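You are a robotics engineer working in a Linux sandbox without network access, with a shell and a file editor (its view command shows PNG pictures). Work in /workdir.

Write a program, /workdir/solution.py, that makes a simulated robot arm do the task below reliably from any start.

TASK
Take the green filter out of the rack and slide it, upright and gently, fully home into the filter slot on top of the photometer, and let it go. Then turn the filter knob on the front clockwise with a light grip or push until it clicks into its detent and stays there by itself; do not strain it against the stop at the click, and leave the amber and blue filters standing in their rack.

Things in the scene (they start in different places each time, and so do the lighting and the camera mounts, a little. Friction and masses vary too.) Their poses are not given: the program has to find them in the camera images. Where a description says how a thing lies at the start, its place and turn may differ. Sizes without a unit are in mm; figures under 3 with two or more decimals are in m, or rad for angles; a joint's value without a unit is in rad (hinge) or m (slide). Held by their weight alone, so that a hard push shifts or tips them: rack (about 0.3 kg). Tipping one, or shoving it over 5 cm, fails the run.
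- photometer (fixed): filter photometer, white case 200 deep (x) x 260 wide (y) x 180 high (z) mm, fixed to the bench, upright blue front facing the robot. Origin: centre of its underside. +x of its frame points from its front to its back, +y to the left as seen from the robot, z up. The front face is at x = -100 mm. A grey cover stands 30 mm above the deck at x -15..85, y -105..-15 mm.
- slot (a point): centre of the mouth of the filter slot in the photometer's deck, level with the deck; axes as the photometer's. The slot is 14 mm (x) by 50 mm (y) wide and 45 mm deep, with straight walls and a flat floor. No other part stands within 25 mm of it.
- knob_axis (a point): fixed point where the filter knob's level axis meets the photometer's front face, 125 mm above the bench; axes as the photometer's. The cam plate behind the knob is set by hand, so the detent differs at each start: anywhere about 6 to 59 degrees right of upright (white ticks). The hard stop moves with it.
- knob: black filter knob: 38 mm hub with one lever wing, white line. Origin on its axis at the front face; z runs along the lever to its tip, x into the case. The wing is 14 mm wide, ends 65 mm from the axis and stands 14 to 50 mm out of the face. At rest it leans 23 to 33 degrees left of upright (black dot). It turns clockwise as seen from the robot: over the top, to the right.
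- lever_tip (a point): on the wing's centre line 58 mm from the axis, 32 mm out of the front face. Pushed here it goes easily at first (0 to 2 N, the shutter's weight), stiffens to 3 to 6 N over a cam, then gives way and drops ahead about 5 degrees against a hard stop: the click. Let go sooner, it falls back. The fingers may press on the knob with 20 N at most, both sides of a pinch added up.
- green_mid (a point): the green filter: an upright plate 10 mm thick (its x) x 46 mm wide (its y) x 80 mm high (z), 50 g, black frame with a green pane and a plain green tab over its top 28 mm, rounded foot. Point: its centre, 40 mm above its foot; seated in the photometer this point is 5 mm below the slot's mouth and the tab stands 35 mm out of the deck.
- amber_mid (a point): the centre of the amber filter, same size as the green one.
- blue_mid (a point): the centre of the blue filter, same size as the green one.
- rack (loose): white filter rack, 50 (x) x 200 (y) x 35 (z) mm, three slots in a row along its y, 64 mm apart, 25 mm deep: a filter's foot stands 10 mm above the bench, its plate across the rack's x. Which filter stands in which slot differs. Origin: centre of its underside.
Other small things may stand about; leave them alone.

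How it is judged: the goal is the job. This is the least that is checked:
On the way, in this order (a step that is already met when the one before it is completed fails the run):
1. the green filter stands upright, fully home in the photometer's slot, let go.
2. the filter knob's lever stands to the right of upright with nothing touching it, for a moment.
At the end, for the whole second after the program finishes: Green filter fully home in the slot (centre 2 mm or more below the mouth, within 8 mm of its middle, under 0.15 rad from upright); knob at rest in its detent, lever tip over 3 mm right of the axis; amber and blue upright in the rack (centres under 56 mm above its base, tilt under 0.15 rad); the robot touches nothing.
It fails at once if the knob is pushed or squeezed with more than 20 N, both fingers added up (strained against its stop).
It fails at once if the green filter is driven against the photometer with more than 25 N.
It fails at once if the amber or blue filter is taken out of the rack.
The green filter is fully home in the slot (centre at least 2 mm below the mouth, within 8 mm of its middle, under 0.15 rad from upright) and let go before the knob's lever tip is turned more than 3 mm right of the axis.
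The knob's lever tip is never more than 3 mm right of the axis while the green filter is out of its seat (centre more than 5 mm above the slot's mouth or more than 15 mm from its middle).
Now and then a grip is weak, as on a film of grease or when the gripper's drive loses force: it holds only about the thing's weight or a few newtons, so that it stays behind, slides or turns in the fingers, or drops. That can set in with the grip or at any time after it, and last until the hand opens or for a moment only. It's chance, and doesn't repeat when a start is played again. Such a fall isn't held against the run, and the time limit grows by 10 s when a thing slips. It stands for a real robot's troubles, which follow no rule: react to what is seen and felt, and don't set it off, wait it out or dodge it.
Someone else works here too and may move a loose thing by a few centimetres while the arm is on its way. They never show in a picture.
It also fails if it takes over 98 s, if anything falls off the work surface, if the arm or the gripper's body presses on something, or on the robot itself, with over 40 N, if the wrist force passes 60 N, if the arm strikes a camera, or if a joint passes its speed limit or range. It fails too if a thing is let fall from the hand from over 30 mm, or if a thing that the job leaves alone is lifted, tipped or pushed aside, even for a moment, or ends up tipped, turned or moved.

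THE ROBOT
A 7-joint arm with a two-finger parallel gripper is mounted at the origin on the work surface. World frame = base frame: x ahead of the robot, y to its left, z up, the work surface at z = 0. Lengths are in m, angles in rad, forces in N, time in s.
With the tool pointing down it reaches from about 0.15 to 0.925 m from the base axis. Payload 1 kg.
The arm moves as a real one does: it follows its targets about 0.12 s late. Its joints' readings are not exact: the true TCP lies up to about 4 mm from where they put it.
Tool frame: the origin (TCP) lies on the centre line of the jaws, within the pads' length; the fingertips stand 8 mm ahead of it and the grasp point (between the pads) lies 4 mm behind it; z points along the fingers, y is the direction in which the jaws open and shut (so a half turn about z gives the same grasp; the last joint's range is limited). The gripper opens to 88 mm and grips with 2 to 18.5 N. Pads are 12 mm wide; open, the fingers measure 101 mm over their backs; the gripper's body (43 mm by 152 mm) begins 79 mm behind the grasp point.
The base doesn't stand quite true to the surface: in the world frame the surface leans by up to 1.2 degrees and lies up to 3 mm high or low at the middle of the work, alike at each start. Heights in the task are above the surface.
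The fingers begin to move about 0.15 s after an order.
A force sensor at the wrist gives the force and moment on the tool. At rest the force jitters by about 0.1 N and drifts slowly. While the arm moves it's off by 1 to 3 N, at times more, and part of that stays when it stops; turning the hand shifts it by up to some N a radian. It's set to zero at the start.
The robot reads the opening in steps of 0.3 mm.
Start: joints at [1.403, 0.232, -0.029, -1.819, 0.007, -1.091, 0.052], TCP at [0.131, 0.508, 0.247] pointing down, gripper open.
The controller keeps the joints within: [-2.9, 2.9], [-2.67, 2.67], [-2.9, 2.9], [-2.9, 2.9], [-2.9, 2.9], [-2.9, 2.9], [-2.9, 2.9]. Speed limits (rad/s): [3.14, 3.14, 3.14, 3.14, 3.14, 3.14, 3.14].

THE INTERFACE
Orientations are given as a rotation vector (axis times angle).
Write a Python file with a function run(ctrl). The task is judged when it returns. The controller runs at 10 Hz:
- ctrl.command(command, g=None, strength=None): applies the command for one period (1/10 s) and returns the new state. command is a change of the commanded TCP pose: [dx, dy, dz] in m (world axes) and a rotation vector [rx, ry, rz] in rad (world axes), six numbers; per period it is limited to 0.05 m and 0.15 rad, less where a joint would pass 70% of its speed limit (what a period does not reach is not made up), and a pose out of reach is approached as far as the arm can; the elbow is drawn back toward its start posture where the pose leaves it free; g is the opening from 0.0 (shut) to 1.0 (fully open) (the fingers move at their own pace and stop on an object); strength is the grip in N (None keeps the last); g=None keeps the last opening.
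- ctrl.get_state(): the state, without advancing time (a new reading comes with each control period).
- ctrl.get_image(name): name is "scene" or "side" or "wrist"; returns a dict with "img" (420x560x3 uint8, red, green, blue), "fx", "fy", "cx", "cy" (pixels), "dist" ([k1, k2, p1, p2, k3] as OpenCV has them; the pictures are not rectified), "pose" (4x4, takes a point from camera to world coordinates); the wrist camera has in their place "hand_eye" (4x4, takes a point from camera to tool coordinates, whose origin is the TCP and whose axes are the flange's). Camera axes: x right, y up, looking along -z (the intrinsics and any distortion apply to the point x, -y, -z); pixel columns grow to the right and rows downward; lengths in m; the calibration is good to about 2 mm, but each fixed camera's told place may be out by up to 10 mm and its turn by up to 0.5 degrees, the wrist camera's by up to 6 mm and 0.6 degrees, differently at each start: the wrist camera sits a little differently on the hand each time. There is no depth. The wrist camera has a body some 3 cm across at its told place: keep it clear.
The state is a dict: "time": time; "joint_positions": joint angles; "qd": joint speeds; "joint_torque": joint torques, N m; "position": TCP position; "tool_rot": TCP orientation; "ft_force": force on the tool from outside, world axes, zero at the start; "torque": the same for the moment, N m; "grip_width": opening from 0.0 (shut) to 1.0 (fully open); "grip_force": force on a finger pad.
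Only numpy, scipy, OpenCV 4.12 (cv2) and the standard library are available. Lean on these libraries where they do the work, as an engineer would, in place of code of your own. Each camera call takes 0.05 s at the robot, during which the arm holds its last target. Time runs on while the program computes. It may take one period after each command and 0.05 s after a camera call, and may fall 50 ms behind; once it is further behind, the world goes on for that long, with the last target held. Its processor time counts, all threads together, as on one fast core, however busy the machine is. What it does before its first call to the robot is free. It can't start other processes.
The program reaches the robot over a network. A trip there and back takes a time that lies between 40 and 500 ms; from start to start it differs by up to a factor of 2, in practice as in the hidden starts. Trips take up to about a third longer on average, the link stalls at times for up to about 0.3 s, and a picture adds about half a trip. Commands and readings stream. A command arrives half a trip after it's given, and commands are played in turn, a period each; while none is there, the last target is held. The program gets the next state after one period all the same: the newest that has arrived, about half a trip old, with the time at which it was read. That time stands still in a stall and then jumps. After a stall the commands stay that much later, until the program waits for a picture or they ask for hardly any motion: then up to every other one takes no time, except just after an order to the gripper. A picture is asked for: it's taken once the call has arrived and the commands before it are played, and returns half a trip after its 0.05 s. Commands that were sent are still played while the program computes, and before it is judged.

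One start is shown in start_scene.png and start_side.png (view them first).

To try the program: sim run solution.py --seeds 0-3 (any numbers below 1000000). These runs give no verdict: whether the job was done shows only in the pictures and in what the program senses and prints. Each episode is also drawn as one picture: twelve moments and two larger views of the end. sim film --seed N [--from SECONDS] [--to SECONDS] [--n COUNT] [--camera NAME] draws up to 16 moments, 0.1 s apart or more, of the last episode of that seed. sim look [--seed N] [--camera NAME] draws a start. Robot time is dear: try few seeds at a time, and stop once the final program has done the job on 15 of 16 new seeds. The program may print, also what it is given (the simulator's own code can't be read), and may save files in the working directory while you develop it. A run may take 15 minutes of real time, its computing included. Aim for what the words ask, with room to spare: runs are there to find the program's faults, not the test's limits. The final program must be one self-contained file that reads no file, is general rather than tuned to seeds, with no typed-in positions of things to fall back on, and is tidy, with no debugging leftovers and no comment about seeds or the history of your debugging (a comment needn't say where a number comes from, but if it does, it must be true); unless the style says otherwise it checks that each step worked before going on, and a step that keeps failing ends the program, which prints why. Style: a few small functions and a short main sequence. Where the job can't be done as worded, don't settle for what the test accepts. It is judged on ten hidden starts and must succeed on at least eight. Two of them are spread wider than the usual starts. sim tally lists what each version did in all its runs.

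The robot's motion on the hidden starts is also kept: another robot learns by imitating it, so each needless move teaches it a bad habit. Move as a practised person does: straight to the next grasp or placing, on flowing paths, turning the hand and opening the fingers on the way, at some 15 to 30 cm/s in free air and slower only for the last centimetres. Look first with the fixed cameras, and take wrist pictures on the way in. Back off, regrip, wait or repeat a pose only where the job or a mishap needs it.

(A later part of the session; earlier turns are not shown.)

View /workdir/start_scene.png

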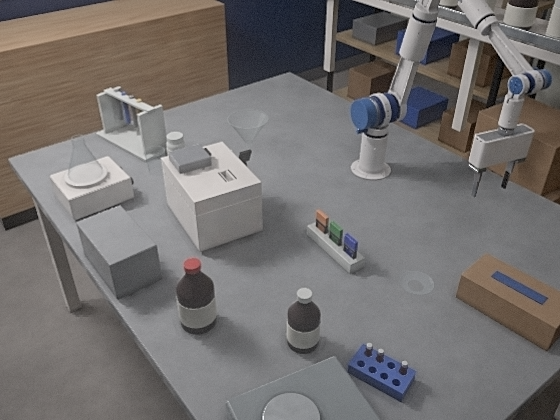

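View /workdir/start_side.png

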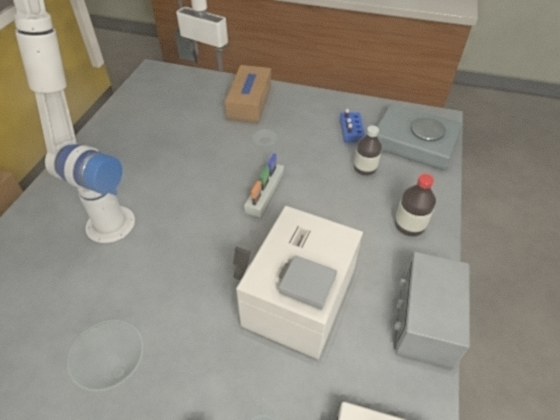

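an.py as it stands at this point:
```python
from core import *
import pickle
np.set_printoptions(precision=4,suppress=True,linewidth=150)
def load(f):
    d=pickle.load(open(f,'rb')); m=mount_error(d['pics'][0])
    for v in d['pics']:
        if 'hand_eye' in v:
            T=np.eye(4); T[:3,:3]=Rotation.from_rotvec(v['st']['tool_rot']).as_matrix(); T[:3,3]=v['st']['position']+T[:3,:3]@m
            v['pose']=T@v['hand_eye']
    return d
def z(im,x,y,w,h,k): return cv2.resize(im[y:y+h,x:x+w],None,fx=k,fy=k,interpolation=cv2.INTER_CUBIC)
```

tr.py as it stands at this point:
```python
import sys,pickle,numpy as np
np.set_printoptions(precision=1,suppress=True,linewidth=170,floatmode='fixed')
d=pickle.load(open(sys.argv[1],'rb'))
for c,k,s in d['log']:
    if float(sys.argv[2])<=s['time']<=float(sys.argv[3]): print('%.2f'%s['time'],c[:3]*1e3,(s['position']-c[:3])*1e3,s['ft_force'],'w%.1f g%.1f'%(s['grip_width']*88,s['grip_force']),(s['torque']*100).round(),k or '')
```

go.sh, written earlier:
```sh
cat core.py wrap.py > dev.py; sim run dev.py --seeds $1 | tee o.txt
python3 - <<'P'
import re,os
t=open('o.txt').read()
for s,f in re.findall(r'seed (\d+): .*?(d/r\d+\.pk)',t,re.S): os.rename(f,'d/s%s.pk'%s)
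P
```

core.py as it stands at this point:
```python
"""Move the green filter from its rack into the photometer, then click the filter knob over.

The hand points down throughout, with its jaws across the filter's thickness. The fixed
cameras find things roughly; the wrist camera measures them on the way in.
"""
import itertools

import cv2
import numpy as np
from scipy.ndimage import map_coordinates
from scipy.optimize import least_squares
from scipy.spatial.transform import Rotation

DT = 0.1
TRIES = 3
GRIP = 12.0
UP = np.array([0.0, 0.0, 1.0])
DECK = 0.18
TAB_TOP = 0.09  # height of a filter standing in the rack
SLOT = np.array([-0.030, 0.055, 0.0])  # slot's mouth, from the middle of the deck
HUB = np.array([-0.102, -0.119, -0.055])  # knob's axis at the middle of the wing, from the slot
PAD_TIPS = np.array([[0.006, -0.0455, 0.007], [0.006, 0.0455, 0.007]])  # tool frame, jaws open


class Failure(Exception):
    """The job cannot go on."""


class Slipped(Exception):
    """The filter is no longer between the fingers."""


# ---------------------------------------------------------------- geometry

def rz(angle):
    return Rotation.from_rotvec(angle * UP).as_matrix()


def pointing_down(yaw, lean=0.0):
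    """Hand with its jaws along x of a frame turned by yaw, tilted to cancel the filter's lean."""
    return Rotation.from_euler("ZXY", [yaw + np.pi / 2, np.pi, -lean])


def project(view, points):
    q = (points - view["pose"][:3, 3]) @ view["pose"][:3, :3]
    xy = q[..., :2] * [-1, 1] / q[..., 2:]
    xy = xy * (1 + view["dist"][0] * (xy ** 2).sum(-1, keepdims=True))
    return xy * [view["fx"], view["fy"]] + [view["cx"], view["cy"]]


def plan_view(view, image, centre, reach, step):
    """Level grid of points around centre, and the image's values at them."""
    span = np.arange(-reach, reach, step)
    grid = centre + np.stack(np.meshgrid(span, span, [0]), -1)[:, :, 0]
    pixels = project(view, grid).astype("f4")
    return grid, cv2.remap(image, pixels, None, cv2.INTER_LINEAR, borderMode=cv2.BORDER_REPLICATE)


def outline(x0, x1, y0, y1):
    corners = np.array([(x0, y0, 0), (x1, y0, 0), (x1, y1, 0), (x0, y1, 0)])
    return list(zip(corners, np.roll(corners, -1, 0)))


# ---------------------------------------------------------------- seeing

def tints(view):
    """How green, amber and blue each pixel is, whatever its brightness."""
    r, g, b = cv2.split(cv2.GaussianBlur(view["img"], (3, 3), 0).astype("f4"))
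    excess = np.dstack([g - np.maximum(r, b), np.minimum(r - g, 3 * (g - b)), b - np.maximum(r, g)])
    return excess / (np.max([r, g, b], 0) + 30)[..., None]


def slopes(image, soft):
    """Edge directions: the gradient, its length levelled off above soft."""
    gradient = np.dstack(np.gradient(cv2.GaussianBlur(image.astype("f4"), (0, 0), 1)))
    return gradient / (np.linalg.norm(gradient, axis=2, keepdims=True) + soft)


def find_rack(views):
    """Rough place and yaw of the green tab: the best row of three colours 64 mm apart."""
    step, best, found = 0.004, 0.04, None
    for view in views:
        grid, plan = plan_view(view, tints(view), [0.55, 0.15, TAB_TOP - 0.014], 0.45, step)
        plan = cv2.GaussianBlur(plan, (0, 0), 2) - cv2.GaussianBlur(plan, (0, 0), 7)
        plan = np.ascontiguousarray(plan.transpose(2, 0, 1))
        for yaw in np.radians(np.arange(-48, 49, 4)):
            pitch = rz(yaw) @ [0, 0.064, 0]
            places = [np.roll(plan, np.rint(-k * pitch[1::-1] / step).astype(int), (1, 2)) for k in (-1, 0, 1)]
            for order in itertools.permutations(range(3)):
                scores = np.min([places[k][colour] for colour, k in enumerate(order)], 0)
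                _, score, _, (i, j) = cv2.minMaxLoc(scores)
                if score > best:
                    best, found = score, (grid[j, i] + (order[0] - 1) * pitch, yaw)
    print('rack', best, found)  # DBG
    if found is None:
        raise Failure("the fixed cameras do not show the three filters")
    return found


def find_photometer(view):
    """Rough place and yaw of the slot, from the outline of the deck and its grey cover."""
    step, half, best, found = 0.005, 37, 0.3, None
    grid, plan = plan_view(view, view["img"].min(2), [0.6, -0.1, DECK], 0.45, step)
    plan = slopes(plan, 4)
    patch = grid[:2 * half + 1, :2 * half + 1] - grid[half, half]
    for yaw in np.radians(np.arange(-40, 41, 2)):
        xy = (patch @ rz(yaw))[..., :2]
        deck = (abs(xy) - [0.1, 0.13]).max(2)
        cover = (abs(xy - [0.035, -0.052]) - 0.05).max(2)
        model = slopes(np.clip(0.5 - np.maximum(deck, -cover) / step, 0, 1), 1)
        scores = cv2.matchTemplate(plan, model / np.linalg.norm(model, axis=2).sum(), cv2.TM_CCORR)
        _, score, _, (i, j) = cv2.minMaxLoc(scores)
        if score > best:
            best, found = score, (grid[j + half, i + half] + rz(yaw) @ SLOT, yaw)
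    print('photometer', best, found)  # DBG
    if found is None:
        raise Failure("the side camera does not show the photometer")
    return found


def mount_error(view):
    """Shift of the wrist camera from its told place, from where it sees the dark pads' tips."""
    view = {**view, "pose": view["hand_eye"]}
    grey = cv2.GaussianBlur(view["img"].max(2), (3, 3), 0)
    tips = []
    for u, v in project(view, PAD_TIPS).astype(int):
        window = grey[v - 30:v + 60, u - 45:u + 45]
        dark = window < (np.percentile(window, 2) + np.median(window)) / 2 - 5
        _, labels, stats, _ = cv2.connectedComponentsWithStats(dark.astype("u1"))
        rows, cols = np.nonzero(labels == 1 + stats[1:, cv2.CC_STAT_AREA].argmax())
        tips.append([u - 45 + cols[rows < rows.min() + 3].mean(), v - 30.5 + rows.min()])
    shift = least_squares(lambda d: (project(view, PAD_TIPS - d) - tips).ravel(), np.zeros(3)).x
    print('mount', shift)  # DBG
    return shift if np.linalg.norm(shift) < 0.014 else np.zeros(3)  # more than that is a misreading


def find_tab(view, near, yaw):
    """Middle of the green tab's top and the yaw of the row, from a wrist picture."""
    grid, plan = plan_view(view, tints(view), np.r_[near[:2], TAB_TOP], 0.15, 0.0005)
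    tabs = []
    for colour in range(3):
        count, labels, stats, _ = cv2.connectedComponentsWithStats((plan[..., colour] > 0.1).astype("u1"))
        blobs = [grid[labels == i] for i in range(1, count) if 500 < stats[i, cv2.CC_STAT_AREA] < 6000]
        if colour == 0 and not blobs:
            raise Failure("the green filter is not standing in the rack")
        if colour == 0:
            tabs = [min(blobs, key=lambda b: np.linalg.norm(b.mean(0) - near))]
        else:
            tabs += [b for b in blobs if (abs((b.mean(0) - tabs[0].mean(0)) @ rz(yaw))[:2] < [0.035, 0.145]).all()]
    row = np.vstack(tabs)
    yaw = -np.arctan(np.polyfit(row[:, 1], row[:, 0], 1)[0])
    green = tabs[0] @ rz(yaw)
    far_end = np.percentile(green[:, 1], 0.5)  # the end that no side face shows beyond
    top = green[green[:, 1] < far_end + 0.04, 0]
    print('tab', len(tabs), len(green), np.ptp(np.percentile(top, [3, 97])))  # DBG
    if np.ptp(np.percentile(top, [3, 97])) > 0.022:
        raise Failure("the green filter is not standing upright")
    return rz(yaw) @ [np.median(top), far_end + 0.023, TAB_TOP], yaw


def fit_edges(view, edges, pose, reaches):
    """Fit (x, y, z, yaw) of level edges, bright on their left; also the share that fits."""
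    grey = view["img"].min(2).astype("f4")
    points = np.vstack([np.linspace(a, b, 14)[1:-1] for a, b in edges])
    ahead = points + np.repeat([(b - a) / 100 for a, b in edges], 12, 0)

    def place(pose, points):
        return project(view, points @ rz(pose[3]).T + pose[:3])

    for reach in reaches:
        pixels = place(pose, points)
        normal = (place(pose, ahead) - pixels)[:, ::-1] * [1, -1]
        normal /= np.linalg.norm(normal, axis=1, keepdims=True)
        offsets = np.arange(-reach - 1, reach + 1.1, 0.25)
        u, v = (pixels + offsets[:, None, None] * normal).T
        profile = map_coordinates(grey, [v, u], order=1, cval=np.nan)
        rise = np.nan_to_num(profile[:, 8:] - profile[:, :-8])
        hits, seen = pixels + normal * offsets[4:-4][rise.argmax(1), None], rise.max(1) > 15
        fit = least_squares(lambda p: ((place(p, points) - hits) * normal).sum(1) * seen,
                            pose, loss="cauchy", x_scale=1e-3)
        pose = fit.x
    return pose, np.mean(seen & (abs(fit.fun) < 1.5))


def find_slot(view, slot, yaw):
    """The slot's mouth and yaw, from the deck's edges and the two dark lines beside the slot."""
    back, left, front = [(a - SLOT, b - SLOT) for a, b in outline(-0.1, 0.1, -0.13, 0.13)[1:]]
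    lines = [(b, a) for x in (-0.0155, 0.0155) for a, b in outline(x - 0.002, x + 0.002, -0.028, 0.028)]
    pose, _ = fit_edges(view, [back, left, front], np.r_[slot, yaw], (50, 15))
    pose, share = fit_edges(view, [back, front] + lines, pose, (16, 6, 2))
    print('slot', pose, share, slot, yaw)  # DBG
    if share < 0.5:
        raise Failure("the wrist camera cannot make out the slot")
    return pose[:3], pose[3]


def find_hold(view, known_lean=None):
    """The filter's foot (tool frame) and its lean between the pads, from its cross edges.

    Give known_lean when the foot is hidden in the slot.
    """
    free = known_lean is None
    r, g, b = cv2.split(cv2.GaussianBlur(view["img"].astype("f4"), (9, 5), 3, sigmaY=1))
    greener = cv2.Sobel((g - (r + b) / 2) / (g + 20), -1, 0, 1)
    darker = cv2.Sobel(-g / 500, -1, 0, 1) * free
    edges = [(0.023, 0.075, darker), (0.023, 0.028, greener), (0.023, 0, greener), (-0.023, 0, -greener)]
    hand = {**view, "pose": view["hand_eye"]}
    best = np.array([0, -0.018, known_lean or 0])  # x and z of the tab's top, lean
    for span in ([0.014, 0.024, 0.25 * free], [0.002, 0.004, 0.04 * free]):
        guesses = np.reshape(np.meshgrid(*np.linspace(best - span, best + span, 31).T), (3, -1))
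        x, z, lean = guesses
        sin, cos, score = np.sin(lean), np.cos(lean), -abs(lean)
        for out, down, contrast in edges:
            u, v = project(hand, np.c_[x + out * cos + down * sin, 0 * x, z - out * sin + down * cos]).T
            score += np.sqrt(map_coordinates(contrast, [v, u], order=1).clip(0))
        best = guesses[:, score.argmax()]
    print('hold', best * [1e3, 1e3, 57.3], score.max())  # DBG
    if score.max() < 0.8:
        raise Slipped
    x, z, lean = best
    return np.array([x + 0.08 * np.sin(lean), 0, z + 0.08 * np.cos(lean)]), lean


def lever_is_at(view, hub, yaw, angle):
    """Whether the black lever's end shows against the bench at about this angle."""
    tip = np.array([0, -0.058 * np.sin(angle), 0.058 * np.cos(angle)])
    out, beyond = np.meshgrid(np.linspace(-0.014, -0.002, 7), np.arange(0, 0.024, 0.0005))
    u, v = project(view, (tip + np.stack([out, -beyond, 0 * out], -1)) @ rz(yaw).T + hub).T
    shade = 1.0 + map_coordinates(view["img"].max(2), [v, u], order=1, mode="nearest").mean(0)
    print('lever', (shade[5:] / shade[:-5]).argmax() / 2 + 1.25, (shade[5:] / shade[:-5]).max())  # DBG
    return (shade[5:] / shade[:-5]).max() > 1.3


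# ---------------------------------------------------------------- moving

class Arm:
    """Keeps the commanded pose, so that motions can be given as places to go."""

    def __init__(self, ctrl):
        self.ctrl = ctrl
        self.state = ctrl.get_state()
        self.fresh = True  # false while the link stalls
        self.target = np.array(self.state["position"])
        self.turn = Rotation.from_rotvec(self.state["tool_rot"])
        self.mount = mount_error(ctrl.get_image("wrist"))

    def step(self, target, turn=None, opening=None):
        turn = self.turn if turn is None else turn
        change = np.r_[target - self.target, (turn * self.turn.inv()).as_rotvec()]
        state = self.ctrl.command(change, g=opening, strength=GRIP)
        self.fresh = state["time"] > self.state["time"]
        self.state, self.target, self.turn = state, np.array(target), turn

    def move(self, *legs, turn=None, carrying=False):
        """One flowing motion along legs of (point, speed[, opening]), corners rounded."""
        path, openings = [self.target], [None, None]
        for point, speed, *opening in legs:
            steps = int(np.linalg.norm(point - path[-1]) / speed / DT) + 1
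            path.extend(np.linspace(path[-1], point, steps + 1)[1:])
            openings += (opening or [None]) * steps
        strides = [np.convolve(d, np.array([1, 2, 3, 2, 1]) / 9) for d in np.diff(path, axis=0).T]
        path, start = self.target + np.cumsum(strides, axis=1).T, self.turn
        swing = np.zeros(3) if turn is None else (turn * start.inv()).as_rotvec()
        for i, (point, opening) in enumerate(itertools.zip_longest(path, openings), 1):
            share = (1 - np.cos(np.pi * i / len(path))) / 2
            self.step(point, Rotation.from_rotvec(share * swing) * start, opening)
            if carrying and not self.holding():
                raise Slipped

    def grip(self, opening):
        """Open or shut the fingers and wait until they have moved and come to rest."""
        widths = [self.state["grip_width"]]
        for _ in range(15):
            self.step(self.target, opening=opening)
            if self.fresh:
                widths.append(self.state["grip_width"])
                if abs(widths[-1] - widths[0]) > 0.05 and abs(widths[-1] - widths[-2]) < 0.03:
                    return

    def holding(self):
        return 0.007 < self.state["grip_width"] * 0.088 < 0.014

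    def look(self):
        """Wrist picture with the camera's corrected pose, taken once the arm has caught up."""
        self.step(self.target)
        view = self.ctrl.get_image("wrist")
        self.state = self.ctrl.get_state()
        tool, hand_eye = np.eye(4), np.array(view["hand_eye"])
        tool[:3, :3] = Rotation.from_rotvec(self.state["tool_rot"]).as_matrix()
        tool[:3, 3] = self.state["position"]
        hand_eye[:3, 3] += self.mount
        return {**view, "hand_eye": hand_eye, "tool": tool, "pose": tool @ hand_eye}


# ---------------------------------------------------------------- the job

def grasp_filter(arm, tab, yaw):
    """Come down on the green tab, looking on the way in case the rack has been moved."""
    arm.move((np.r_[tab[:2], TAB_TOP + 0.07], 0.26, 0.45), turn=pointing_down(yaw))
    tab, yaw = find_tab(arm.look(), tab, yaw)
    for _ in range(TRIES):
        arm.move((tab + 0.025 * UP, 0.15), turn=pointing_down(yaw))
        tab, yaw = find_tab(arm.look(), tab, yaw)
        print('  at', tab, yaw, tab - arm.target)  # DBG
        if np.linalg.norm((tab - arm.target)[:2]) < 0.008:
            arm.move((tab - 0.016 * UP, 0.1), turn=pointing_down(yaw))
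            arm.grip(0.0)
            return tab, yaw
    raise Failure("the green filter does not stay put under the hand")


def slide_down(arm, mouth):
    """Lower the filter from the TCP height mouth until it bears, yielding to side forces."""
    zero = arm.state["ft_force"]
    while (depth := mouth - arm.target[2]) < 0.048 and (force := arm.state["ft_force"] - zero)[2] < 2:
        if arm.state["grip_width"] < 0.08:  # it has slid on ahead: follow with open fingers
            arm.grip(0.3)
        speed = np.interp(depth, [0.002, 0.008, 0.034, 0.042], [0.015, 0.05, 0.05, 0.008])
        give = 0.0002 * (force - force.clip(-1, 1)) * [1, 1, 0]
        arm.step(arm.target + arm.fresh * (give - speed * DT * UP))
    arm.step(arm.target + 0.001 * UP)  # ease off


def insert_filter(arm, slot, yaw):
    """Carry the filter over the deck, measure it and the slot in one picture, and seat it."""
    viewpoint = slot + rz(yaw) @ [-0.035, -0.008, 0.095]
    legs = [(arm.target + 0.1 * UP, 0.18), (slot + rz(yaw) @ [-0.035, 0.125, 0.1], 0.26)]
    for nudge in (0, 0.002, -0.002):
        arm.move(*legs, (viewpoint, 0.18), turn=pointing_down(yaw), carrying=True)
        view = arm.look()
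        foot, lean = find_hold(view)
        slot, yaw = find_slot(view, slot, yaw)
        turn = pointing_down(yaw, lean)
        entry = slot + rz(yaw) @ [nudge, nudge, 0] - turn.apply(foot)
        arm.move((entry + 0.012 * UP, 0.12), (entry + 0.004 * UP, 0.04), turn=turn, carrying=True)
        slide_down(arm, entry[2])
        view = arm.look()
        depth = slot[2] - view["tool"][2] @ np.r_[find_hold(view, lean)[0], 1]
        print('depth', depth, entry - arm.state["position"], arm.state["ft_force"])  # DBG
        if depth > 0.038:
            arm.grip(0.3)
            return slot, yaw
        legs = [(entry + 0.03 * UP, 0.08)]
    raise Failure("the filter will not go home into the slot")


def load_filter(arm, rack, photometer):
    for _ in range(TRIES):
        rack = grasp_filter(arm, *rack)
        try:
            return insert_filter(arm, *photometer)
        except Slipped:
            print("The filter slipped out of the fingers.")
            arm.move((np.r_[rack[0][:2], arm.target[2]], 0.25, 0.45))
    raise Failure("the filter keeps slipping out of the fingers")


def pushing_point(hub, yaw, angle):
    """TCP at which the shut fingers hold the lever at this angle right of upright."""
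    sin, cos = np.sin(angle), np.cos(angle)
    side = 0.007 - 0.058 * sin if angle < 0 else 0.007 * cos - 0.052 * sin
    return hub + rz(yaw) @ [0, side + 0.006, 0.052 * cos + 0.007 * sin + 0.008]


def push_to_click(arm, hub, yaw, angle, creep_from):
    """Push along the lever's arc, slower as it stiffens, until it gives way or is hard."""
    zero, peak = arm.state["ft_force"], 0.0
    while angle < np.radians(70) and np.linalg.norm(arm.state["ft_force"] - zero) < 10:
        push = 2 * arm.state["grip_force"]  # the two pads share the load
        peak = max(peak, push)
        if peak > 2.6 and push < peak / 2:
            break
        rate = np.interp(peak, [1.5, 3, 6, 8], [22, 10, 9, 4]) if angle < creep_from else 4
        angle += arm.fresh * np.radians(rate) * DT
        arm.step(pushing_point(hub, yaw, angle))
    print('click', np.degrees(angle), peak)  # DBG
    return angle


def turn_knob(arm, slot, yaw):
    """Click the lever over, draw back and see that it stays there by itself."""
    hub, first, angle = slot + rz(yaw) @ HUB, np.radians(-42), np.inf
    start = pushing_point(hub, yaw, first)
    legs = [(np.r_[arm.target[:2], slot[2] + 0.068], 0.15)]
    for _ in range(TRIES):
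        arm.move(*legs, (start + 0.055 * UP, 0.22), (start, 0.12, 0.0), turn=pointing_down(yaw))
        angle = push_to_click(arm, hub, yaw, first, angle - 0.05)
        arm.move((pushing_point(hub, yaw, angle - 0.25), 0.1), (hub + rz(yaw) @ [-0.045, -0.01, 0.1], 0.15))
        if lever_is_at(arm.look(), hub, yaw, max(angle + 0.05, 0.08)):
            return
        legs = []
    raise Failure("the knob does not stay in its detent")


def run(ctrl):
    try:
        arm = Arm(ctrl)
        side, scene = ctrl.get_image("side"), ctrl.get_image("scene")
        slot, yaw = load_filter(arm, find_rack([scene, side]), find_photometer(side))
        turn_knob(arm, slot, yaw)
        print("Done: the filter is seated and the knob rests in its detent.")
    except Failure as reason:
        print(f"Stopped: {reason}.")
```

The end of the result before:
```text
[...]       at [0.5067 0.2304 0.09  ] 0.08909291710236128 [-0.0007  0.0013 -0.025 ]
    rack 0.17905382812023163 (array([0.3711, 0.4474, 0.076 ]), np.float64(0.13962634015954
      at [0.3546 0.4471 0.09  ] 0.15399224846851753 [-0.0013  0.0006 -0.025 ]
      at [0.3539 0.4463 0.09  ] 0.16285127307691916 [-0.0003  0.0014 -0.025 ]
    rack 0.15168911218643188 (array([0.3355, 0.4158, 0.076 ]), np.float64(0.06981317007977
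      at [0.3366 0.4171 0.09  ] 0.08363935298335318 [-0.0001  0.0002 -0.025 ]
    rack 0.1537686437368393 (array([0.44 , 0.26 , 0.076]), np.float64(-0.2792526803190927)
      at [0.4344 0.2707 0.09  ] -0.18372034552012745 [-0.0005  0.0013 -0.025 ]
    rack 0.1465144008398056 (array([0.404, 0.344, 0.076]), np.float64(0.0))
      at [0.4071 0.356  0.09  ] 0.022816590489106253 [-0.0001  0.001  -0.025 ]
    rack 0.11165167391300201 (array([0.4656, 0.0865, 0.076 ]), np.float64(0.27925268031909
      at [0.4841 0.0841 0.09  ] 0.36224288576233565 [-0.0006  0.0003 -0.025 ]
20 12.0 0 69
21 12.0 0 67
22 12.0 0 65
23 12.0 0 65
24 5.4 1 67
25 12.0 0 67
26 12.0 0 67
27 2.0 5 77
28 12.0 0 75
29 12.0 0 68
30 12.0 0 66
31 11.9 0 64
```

```bash
cd /workdir; python3 - <<'E'
s=open('core.py').read()
def r(a,b):
    global s
    assert a in s,a
    s=s.replace(a,b)
r("    arm.step(arm.target + 0.001 * UP)  # ease off","    arm.step(np.r_[arm.target[:2], arm.state[\"position\"][2] + 0.0005])  # ease off")
r('''    legs = [(arm.target + 0.1 * UP, 0.18), (slot + rz(yaw) @ [-0.035, 0.125, 0.1], 0.26)]
''','''    route = np.linspace(np.r_[arm.target[:2], slot[2] + 0.1], viewpoint, 40)
    gap = (abs((route - slot) @ rz(yaw) + SLOT)[:, :2] - [0.1, 0.13]).max(1)  # to the case
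    legs = [(arm.target + 0.1 * UP, 0.18), (route[np.argmax(gap < 0.06)], 0.26)]
''')
r("0.04), turn=turn, carrying=True)","0.04), turn=turn)")
r('''            arm.move((np.r_[rack[0][:2], arm.target[2]], 0.25, 0.45))''','''            clear = arm.target + 0.02 * UP
            arm.move((clear, 0.15, 0.45), (np.r_[rack[0][:2], clear[2]], 0.25))''')
r('''    while angle < np.radians(70) and np.linalg.norm(arm.state["ft_force"] - zero) < 10:''','''    while angle < np.radians(70) and (load := np.linalg.norm(arm.state["ft_force"] - zero)) < 10:''')
r("np.interp(peak, [1.5","np.interp(max(peak, load - 1.5), [1.5")
r('''    tabs = []
    for colour in range(3):
        count, labels, stats, _ = cv2.connectedComponentsWithStats((plan[..., colour] > 0.1).astype("u1"))
        blobs = [grid[labels == i] for i in range(1, count) if 500 < stats[i, cv2.CC_STAT_AREA] < 6000]
        if colour == 0 and not blobs:
            raise Failure("the green filter is not standing in the rack")
        if colour == 0:
            tabs = [min(blobs, key=lambda b: np.linalg.norm(b.mean(0) - near))]
        else:
            tabs += [b for b in blobs if (abs((b.mean(0) - tabs[0].mean(0)) @ rz(yaw))[:2] < [0.035, 0.145]).all()]
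    row = np.vstack(tabs)
    yaw = -np.arctan(np.polyfit(row[:, 1], row[:, 0], 1)[0])
    green = tabs[0] @ rz(yaw)
''','''
    def blobs(colour, centre, reach):
        count, labels, stats, _ = cv2.connectedComponentsWithStats((plan[..., colour] > 0.1).astype("u1"))
        sized = [grid[labels == i] for i in range(1, count) if 500 < stats[i, cv2.CC_STAT_AREA] < 6000]
        return [b for b in sized if (abs((b.mean(0) - centre) @ rz(yaw))[:2] < reach).all()]

    green = max(blobs(0, near, 0.085), key=len, default=None)
    if green is None:
        raise Failure("the green filter is not standing in the rack")
    others = [b for colour in (1, 2) for b in blobs(colour, green.mean(0), [0.035, 0.145])]
    row = np.vstack([green] + others)
    yaw = -np.arctan(np.polyfit(row[:, 1], row[:, 0], 1)[0])
    green = green @ rz(yaw)
''')
r("print('tab', len(tabs),","print('tab', len(others),")
open('core.py','w').write(s)
E
cp core.py good.py
variant(){ python3 - "$@" <<'E'
import sys
s=open('good.py').read()
a=sys.argv[1:]
for x,y in zip(a[::2],a[1::2]):
    assert x in s,x
    s=s.replace(x,y)
open('core.py','w').write(s)
E
}
F='^      File\|drawn\|printed\|mount\|d/r\|photometer 0'
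variant "(order[0] - 1) * pitch, yaw" "(order[0] - 1) * pitch + [-.03,.04,0], yaw" "for nudge in (0, " "for nudge in (0.005, " "if peak > 2.6 and push < peak / 2:" "if peak > 2.6 and (push < peak / 2 or creep_from > 9):"; bash go.sh 30 | grep -v "$F"
variant "(order[0] - 1) * pitch, yaw" "(order[0] - 1) * pitch + [.045,-.03,0], yaw" "if lever_is_at(" "if legs == [] and lever_is_at(" "        slide_down(arm, entry[2])" "        arm.step(arm.target - .012*UP); arm.step(arm.target); arm.step(arm.target); arm.grip(.3); arm.step(arm.target,opening=0); slide_down(arm, entry[2])"; bash go.sh 26 | grep -v "$F"
cp good.py core.py
```

```text
seed 30: ran (31.62 s, 0.24 s of it while the program computed)
  peaks (forces smoothed over 0.04 s; joint_speed as a share of its limit): {'wrist_N': 8.88, 'joint_speed': 0.23}
    rack 0.1465144008398056 (array([0.374, 0.384, 0.076]), np.float64(0.0))
    tab 2 1535 0.01016611822617447
    tab 1 2090 0.009977714491555989
      at [0.4072 0.3565 0.09  ] 0.0239103676889107 [ 0.0031 -0.0015 -0.025 ]
    hold [ -1.6    -15.3333  -0.1528] 1.9430160377820331
    slot [ 0.5876  0.0334  0.1792 -0.0822] 0.9083333333333333 [0.5889 0.027  0.18  ] -0.06981317007977318
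    hold [ -0.4    -17.7333  -0.1528] 1.2376026664574942
    depth -0.003944155609317296 [-0.0007 -0.0001 -0.0015] [-0.0911  0.0222  0.0414]
    hold [-1.8667 -9.7333  0.    ] 1.9289695620536804
    slot [ 0.5867  0.0324  0.18   -0.0822] 0.8833333333333333 [0.5876 0.0334 0.1792] -0.08215193772487468
    hold [ -1.6 -10.    0. ] 1.3420726954936981
    depth 0.043912419397494545 [-0.0005 -0.0001  0.0442] [0.1234 0.3544 4.3766]
    click 40.27937894044328 2.7796423575273366
    lever 17.75 1.012701100762066
    click 43.513703936779734 4.671009647790925
    lever 2.75 2.325423728813559
    Done: the filter is seated and the knob rests in its detent.
1 run
seed 26: ran (18.11 s, 0.31 s of it while the program computed)
  peaks (forces smoothed over 0.04 s; joint_speed as a share of its limit): {'wrist_N': 3.88, 'joint_speed': 0.24}
    rack 0.1603497862815857 (array([0.557, 0.202, 0.076]), np.float64(0.06981317007977318))
    tab 2 2095 0.010633234172899408
    tab 2 1914 0.00962204233289532
      at [0.5062 0.2314 0.09  ] 0.0846444154666735 [-0.0027  0.0016 -0.025 ]
    hold [ -1.6    -15.0667  -0.955 ] 2.0607812841733297
    slot [ 0.6585 -0.0788  0.1805  0.0488] 0.8666666666666667 [ 0.6531 -0.0811  0.18  ] 0.03490658503988659
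    hold [  1.7333 -18.5333  -0.955 ] 0.7826928858955702
    The filter slipped out of the fingers.
    Stopped: the green filter is not standing in the rack.
1 run
```

```bash
cd /workdir; python3 -c "
from an import *
a=load('d/s30.pk')['pics'];b=load('d/s26.pk')['pics']
ims=[v['img'] for v in (a[3],a[6],a[7],a[-2],a[-1],b[3],b[5],b[6],b[7])]
cv2.imwrite('m1.png',np.vstack([np.hstack(ims[i:i+3]) for i in (0,3,6)])[...,::-1])
"; python3 tr.py d/s30.pk 10.3 12.5 | cut -c1-100; echo; python3 tr.py d/s26.pk 10 13.5 | cut -c1-110
```

View /workdir/m1.png

```text
mount [ 0.0025 -0.0003 -0.0006]
mount [0.0038 0.001  0.0039]
10.34 [593.1  39.6 253.9] [-0.7 -0.0 -7.2] [-0.1  0.0 -0.6] w10.0 g3.9 [-1.0  0.0  0.0] {'g': None, 
10.44 [593.1  39.6 260.1] [ -1.3  -0.1 -10.8] [-0.4 -0.3 -0.5] w10.0 g3.9 [-0.0  3.0  0.0] {'g': Non
10.54 [591.7  38.9 266.2] [  0.7   0.6 -11.8] [-0.1  0.1 -0.7] w10.0 g12.0 [ 1.0  0.0 -0.0] {'g': No
10.64 [587.3  36.9 271.0] [  5.2   2.6 -10.1] [-0.2 -0.5 -0.8] w10.0 g12.0 [ 0.0 -1.0  0.0] {'g': No
10.73 [578.4  32.9 273.5] [12.6  5.8 -7.1] [-0.0 -0.1 -1.1] w10.0 g12.0 [-0.0 -2.0 -0.0] {'g': None,
10.84 [568.1  28.2 274.6] [18.6  8.3 -2.3] [-0.1 -0.5 -0.3] w10.0 g12.0 [ 0.0 -3.0 -1.0] {'g': None,
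10.94 [559.3  24.1 274.8] [18.3  9.2 -0.4] [ 0.4  0.1 -0.7] w10.0 g12.0 [ 0.0 -1.0 -0.0] {'g': None,
11.03 [554.9  22.1 275.0] [13.2  7.5  0.2] [-0.7  0.1 -0.4] w10.0 g12.0 [ 0.0 -1.0 -2.0] {'g': None,
11.13 [553.4  21.4 275.0] [6.5 3.7 0.5] [-0.4 -0.1 -0.8] w10.0 g12.0 [0.0 1.0 1.0] {'g': None, 'stre
11.24 [553.4  21.4 275.0] [1.8 1.2 0.7] [-0.0  0.2 -0.5] w10.0 g12.0 [ 0.0  2.0 -1.0] {'g': None, 's
11.50 [554.4  21.8 274.6] [-0.8 -1.5  0.7] [-0.1 -0.0 -0.5] w10.0 g12.0 [-1.0 -0.0 -1.0] {'g': None,
11.60 [557.4  23.0 273.6] [-3.7 -2.2  1.8] [-0.0 -0.1 -0.5] w10.0 g12.0 [ 0.0  0.0 -1.0] {'g': None,
11.69 [563.3  25.5 271.5] [-9.2 -3.9  3.6] [-0.4  0.1 -0.7] w10.0 g12.0 [-0.0  2.0 -0.0] {'g': None,
11.80 [571.2  28.7 268.6] [-13.4  -5.5   5.2] [-0.6 -0.0 -0.4] w10.0 g12.0 [-1.0  1.0 -0.0] {'g': No
11.89 [579.1  32.0 265.5] [-15.4  -6.3   6.4] [-0.9  0.5 -0.6] w10.0 g12.0 [-1.0 -1.0  0.0] {'g': No
12.00 [585.1  34.4 262.5] [-12.8  -5.2   6.2] [-0.5  0.2 -0.4] w10.0 g12.0 [ 2.0 -1.0 -1.0] {'g': No
12.10 [588.0  35.6 259.7] [-8.3 -3.3  5.7] [0.3 0.2 0.4] w10.0 g12.0 [ 1.0 -0.0  0.0] {'g': None, 's
12.20 [589.0  36.0 257.3] [-3.9 -1.5  5.0] [ 0.4 -0.1 -0.4] w10.0 g12.0 [ 1.0 -3.0 -0.0] {'g': None,
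12.30 [589.0  36.0 255.5] [-1.2 -0.4  4.0] [-0.6  0.1 -0.2] w10.0 g12.0 [ 2.0 -0.0  1.0] {'g': None,
12.40 [589.0  36.0 254.6] [ 0.1 -0.0  3.0] [-0.4 -0.3 -0.7] w10.0 g12.0 [ 0.0 -1.0 -0.0] {'g': None,
12.50 [589.0  36.0 254.3] [1.0 0.1 2.6] [-0.6  0.0 -0.7] w10.0 g12.0 [-0.0 -1.0  1.0] {'g': None, 's

10.06 [658.4 -76.9 250.7] [-1.5 -0.3  4.3] [ 0.3  0.3 -0.5] w10.0 g12.0 [ 0.0 -1.0  1.0] {'g': None, 'strength
10.17 [658.4 -76.9 249.8] [ 0.0 -0.1  3.0] [ 0.1 -0.2 -0.3] w10.0 g12.0 [-1.0  1.0 -1.0] {'g': None, 'strength
10.27 [658.4 -76.9 249.5] [ 0.9 -0.1  2.6] [ 0.3 -0.1 -0.4] w10.0 g12.0 [-2.0  1.0  1.0] {'g': None, 'strength
10.37 [658.4 -76.9 237.5] [ 0.8 -0.1 13.7] [ 0.2 -0.5 -0.5] w10.0 g12.0 [1.0 1.0 2.0] {'g': None, 'strength': 
10.47 [658.4 -76.9 237.5] [ 1.1 -0.2 10.1] [ 0.7 -0.6  0.6] w10.0 g12.0 [-0.0 -1.0 -1.0] {'g': None, 'strength
10.57 [658.4 -76.9 237.5] [-0.1  0.1  2.2] [-0.1 -0.1 -0.5] w10.0 g12.0 [2.0 1.0 1.0] {'g': None, 'strength': 
10.67 [658.4 -76.9 237.5] [-0.3  0.1  0.1] [ 0.2  0.2 -0.4] w10.0 g12.0 [-1.0 -1.0  1.0] {'g': 0.3, 'strength'
10.77 [658.4 -76.9 237.5] [0.2 0.0 0.0] [ 0.2  0.0 -0.4] w10.0 g12.0 [-0.0 -0.0  1.0] {'g': 0.3, 'strength': 1
10.87 [658.4 -76.9 237.5] [ 0.3  0.0 -0.1] [ 0.2  0.1 -0.1] w17.3 g0.0 [-0.0  0.0  1.0] {'g': 0.3, 'strength':
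10.97 [658.4 -76.9 237.5] [ 0.3  0.0 -0.5] [-0.2 -0.1 -0.1] w25.3 g0.0 [-1.0 -0.0  2.0] {'g': 0.3, 'strength':
11.07 [658.4 -76.9 237.5] [ 0.2  0.1 -0.5] [ 0.1  0.1 -0.1] w26.3 g0.0 [ 0.0 -0.0  2.0] {'g': 0.3, 'strength':
11.17 [658.4 -76.9 237.5] [ 0.2  0.0 -0.1] [ 0.1  0.2 -0.1] w26.3 g0.0 [-0.0 -0.0 -0.0] {'g': 0, 'strength': 1
11.27 [658.4 -76.9 232.5] [0.1 0.1 5.1] [ 0.1  0.4 -0.1] w26.3 g0.0 [-1.0  1.0  0.0] {'g': None, 'strength': 1
11.37 [658.4 -76.9 227.5] [0.4 0.0 9.3] [ 0.0 -0.1 -0.0] w19.0 g0.0 [-0.0  1.0  0.0] {'g': None, 'strength': 1
11.47 [658.4 -76.9 222.5] [ 0.2  0.0 11.2] [ 0.0 -0.4 -0.1] w3.7 g0.0 [-1.0 -0.0 -0.0] {'g': None, 'strength':
11.57 [658.4 -76.9 222.5] [0.1 0.1 5.9] [-0.1 -0.1  0.6] w0.3 g0.0 [ 0.0 -0.0 -1.0] {'g': 0.3, 'strength': 12.
11.67 [658.4 -76.9 222.5] [-0.1  0.1  1.8] [ 0.2 -0.0  4.3] w0.3 g2.3 [ 2.0 -1.0 -0.0] {'g': 0.3, 'strength': 
11.77 [658.4 -76.9 222.5] [ 0.3 -0.0  1.5] [0.2 0.1 0.4] w8.0 g0.2 [-2.0  2.0 -0.0] {'g': 0.3, 'strength': 12.
11.87 [658.4 -76.9 222.5] [0.0 0.0 0.5] [ 0.2  0.2 -0.1] w22.9 g0.0 [ 1.0 -1.0 -1.0] {'g': 0.3, 'strength': 12
11.97 [658.4 -76.9 222.5] [-0.0  0.1  0.2] [-0.0 -0.0 -0.0] w25.9 g0.0 [ 0.0 -1.0 -1.0] {'g': 0.3, 'strength':
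12.07 [658.4 -76.9 222.5] [0.1 0.1 0.1] [-0.0 -0.1 -0.2] w26.3 g0.0 [-0.0 -0.0 -1.0] {'g': 0.3, 'strength': 12
12.17 [658.4 -76.9 217.5] [0.1 0.1 5.0] [ 0.0  0.1 -0.0] w26.3 g0.0 [-0.0  0.0 -1.0] {'g': None, 'strength': 1
12.27 [658.4 -76.9 212.5] [0.4 0.0 9.0] [ 0.0 -0.1  0.2] w26.3 g0.0 [ 1.0 -0.0  0.0] {'g': None, 'strength': 1
12.37 [658.4 -76.9 207.5] [ 0.2  0.0 10.0] [ 0.1  0.1 -0.0] w26.3 g0.0 [-0.0 -0.0  1.0] {'g': None, 'strength'
12.47 [658.4 -76.9 204.6] [0.0 0.1 7.6] [ 0.1  0.1 -0.1] w26.3 g0.0 [-1.0  0.0 -1.0] {'g': None, 'strength': 1
12.57 [658.4 -76.9 203.2] [-0.1  0.1  4.4] [ 0.3 -0.5  0.2] w26.3 g0.0 [-1.0 -1.0 -0.0] {'g': None, 'strength'
12.67 [658.4 -76.9 202.4] [-0.1  0.1  2.4] [-0.3 -0.2  0.1] w26.3 g0.0 [-2.0  1.0  1.0] {'g': None, 'strength'
12.77 [658.4 -76.9 201.6] [0.0 0.1 1.9] [0.0 0.1 0.1] w26.3 g0.0 [-1.0 -0.0  0.0] {'g': None, 'strength': 12.0
12.87 [658.4 -76.9 200.8] [0.1 0.1 2.0] [-0.0 -0.3 -0.1] w26.3 g0.0 [ 1.0 -1.0 -2.0] {'g': None, 'strength': 1
12.97 [658.4 -76.9 200.0] [0.2 0.1 2.0] [-0.2  0.0  0.2] w26.3 g0.0 [-0.0  2.0 -1.0] {'g': None, 'strength': 1
13.07 [658.4 -76.9 199.2] [0.1 0.1 2.0] [-0.1 -0.2  0.1] w26.3 g0.0 [-0.0  0.0 -1.0] {'g': None, 'strength': 1
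13.17 [658.4 -76.9 198.4] [0.1 0.1 1.9] [ 0.2  0.1 -0.0] w26.3 g0.0 [-1.0 -1.0  1.0] {'g': None, 'strength': 1
13.27 [658.4 -76.9 197.6] [0.1 0.1 1.9] [0.2 0.2 0.1] w26.3 g0.0 [-1.0 -1.0 -0.0] {'g': None, 'strength': 12.0
13.37 [658.4 -76.9 196.8] [0.1 0.1 1.9] [ 0.1  0.1 -0.0] w26.3 g0.0 [-1.0 -0.0  0.0] {'g': None, 'strength': 1
13.47 [658.4 -76.9 199.2] [ 0.1  0.1 -1.3] [0.1 0.1 0.1] w26.3 g0.0 [-1.0 -1.0  0.0] {'g': None, 'strength': 1
```

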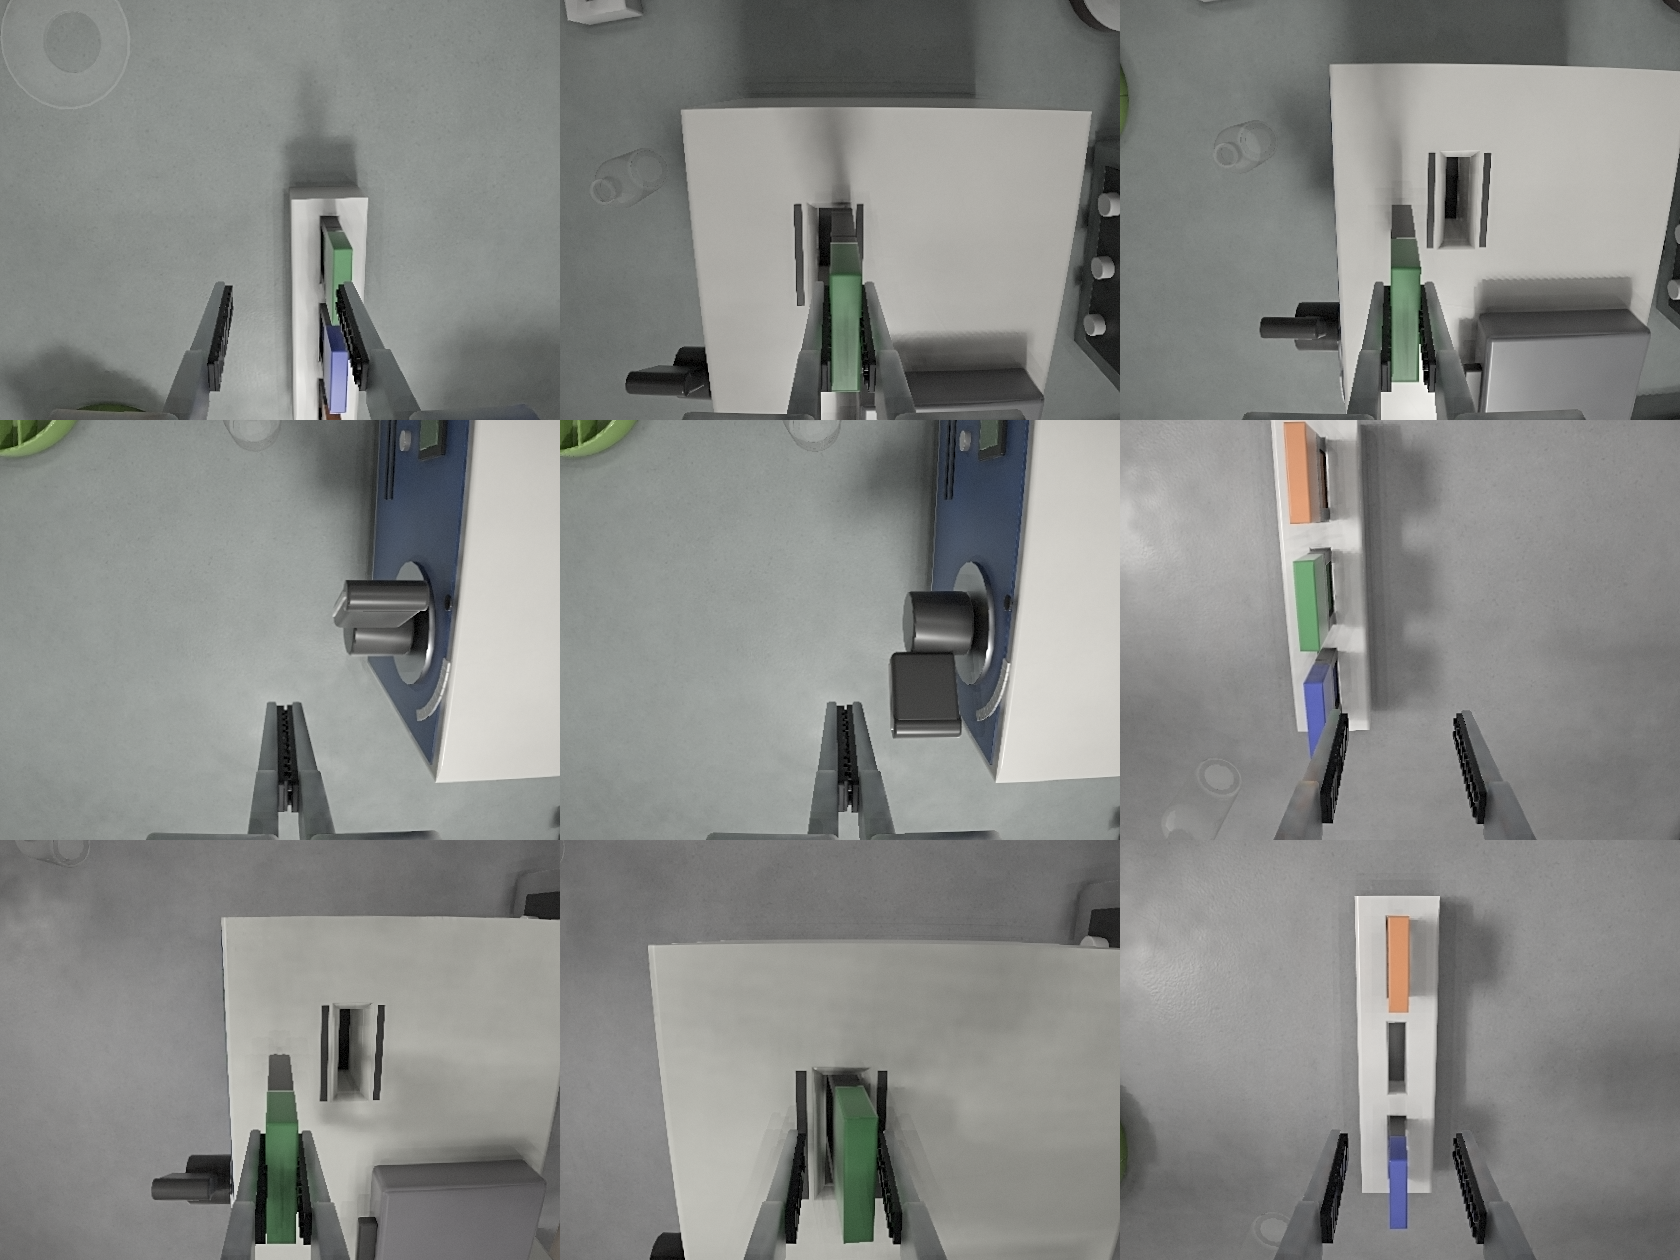

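```bash
cd /workdir; python3 - <<'E'
s=open('good.py').read()
a='''  # ease off
'''
s=s.replace(a,a+'''    if not arm.holding():
        arm.grip(0.0)
''')
open('good.py','w').write(s)
s=s.replace("if lever_is_at(", "if legs == [] and lever_is_at(").replace("        slide_down(arm, entry[2])","        arm.step(arm.target - .02*UP); arm.step(arm.target); arm.step(arm.target); arm.grip(.3); arm.step(arm.target,opening=0); arm.step(arm.target);arm.step(arm.target); slide_down(arm, entry[2])").replace(".02*UP); arm","0.016*UP); arm")
open('core.py','w').write(s)
E
bash go.sh 26 | grep -v '^      File\|drawn\|printed\|mount\|d/r\|photometer 0'; cp good.py core.py; grep -v '# DBG' good.py > solution.py; python3 tr.py d/s26.pk 21 40 | awk '$0~/g[1-9]/' | cut -c1-90
```

```text
seed 26: ran (32.73 s, 0.22 s of it while the program computed)
  peaks (forces smoothed over 0.04 s; joint_speed as a share of its limit): {'wrist_N': 11.31, 'joint_speed': 0.24}
    rack 0.1603497862815857 (array([0.512, 0.232, 0.076]), np.float64(0.06981317007977318))
    tab 2 1992 0.00985498348818481
    tab 2 1974 0.009901964717648037
      at [0.5067 0.2304 0.09  ] 0.08894920269329493 [-0.0007  0.0013 -0.025 ]
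    hold [ -0.6667 -14.8     -0.955 ] 2.145488663514455
    slot [ 0.6586 -0.0788  0.1804  0.0494] 0.8666666666666667 [ 0.6531 -0.0811  0.18  ] 0.03490658503988659
    hold [  2.5333 -17.4667  -0.955 ] 1.5235763629277548
    depth 0.043203030063847736 [ 0.     -0.0001  0.0459] [ 0.0634  0.0645 -0.6608]
    click 39.91589442860854 5.104187965916935
    click 50.000000000000036 7.552673288737424
    lever 6.25 2.355828220858896
    Done: the filter is seated and the knob rests in its detent.
1 run
29.38 [ 563.9 -230.6  173.4] [0.2 1.3 1.3] [-1.1  1.5  2.2] w0.3 g1.3 [26.0 18.0 -1.0] {'g
29.48 [ 564.0 -230.9  173.1] [0.2 1.5 1.4] [-1.5  2.1  3.3] w0.3 g1.9 [38.0 29.0 -2.0] {'g
29.57 [ 564.0 -231.2  172.9] [0.2 1.7 1.5] [-2.0  2.9  4.4] w0.3 g2.7 [50.0 39.0 -1.0] {'g
29.68 [ 564.0 -231.4  172.6] [0.2 1.8 1.6] [-2.6  3.6  5.8] w0.3 g3.4 [62.0 51.0 -1.0] {'g
29.75 [ 564.0 -231.7  172.4] [0.2 2.0 1.8] [-2.9  3.9  6.5] w0.3 g3.8 [71.0 57.0 -0.0] {'g
29.75 [ 564.0 -232.0  172.1] [0.2 2.3 2.1] [-2.9  3.9  6.5] w0.3 g3.8 [71.0 57.0 -0.0] {'g
29.98 [ 564.0 -232.0  172.1] [0.3 2.2 1.9] [-3.9  4.9  8.1] w0.3 g4.7 [85.0 71.0 -1.0] {'g
30.07 [ 564.0 -231.4  172.6] [0.3 1.6 1.5] [-3.9  5.3  8.5] w0.3 g5.0 [88.0 76.0 -3.0] {'g
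30.18 [ 563.9 -229.6  173.8] [ 0.4 -0.2  0.2] [-4.4  5.2  9.0] w0.3 g5.2 [91.0 82.0 -2.0] 
30.27 [ 562.7 -226.5  176.9] [ 1.6 -3.3 -2.9] [-4.4  5.2  9.0] w0.3 g5.2 [90.0 84.0 -3.0] 
30.38 [ 559.6 -223.1  182.1] [ 4.8 -6.7 -7.9] [-4.0  4.4  7.3] w0.3 g4.4 [79.0 75.0 -2.0]
```

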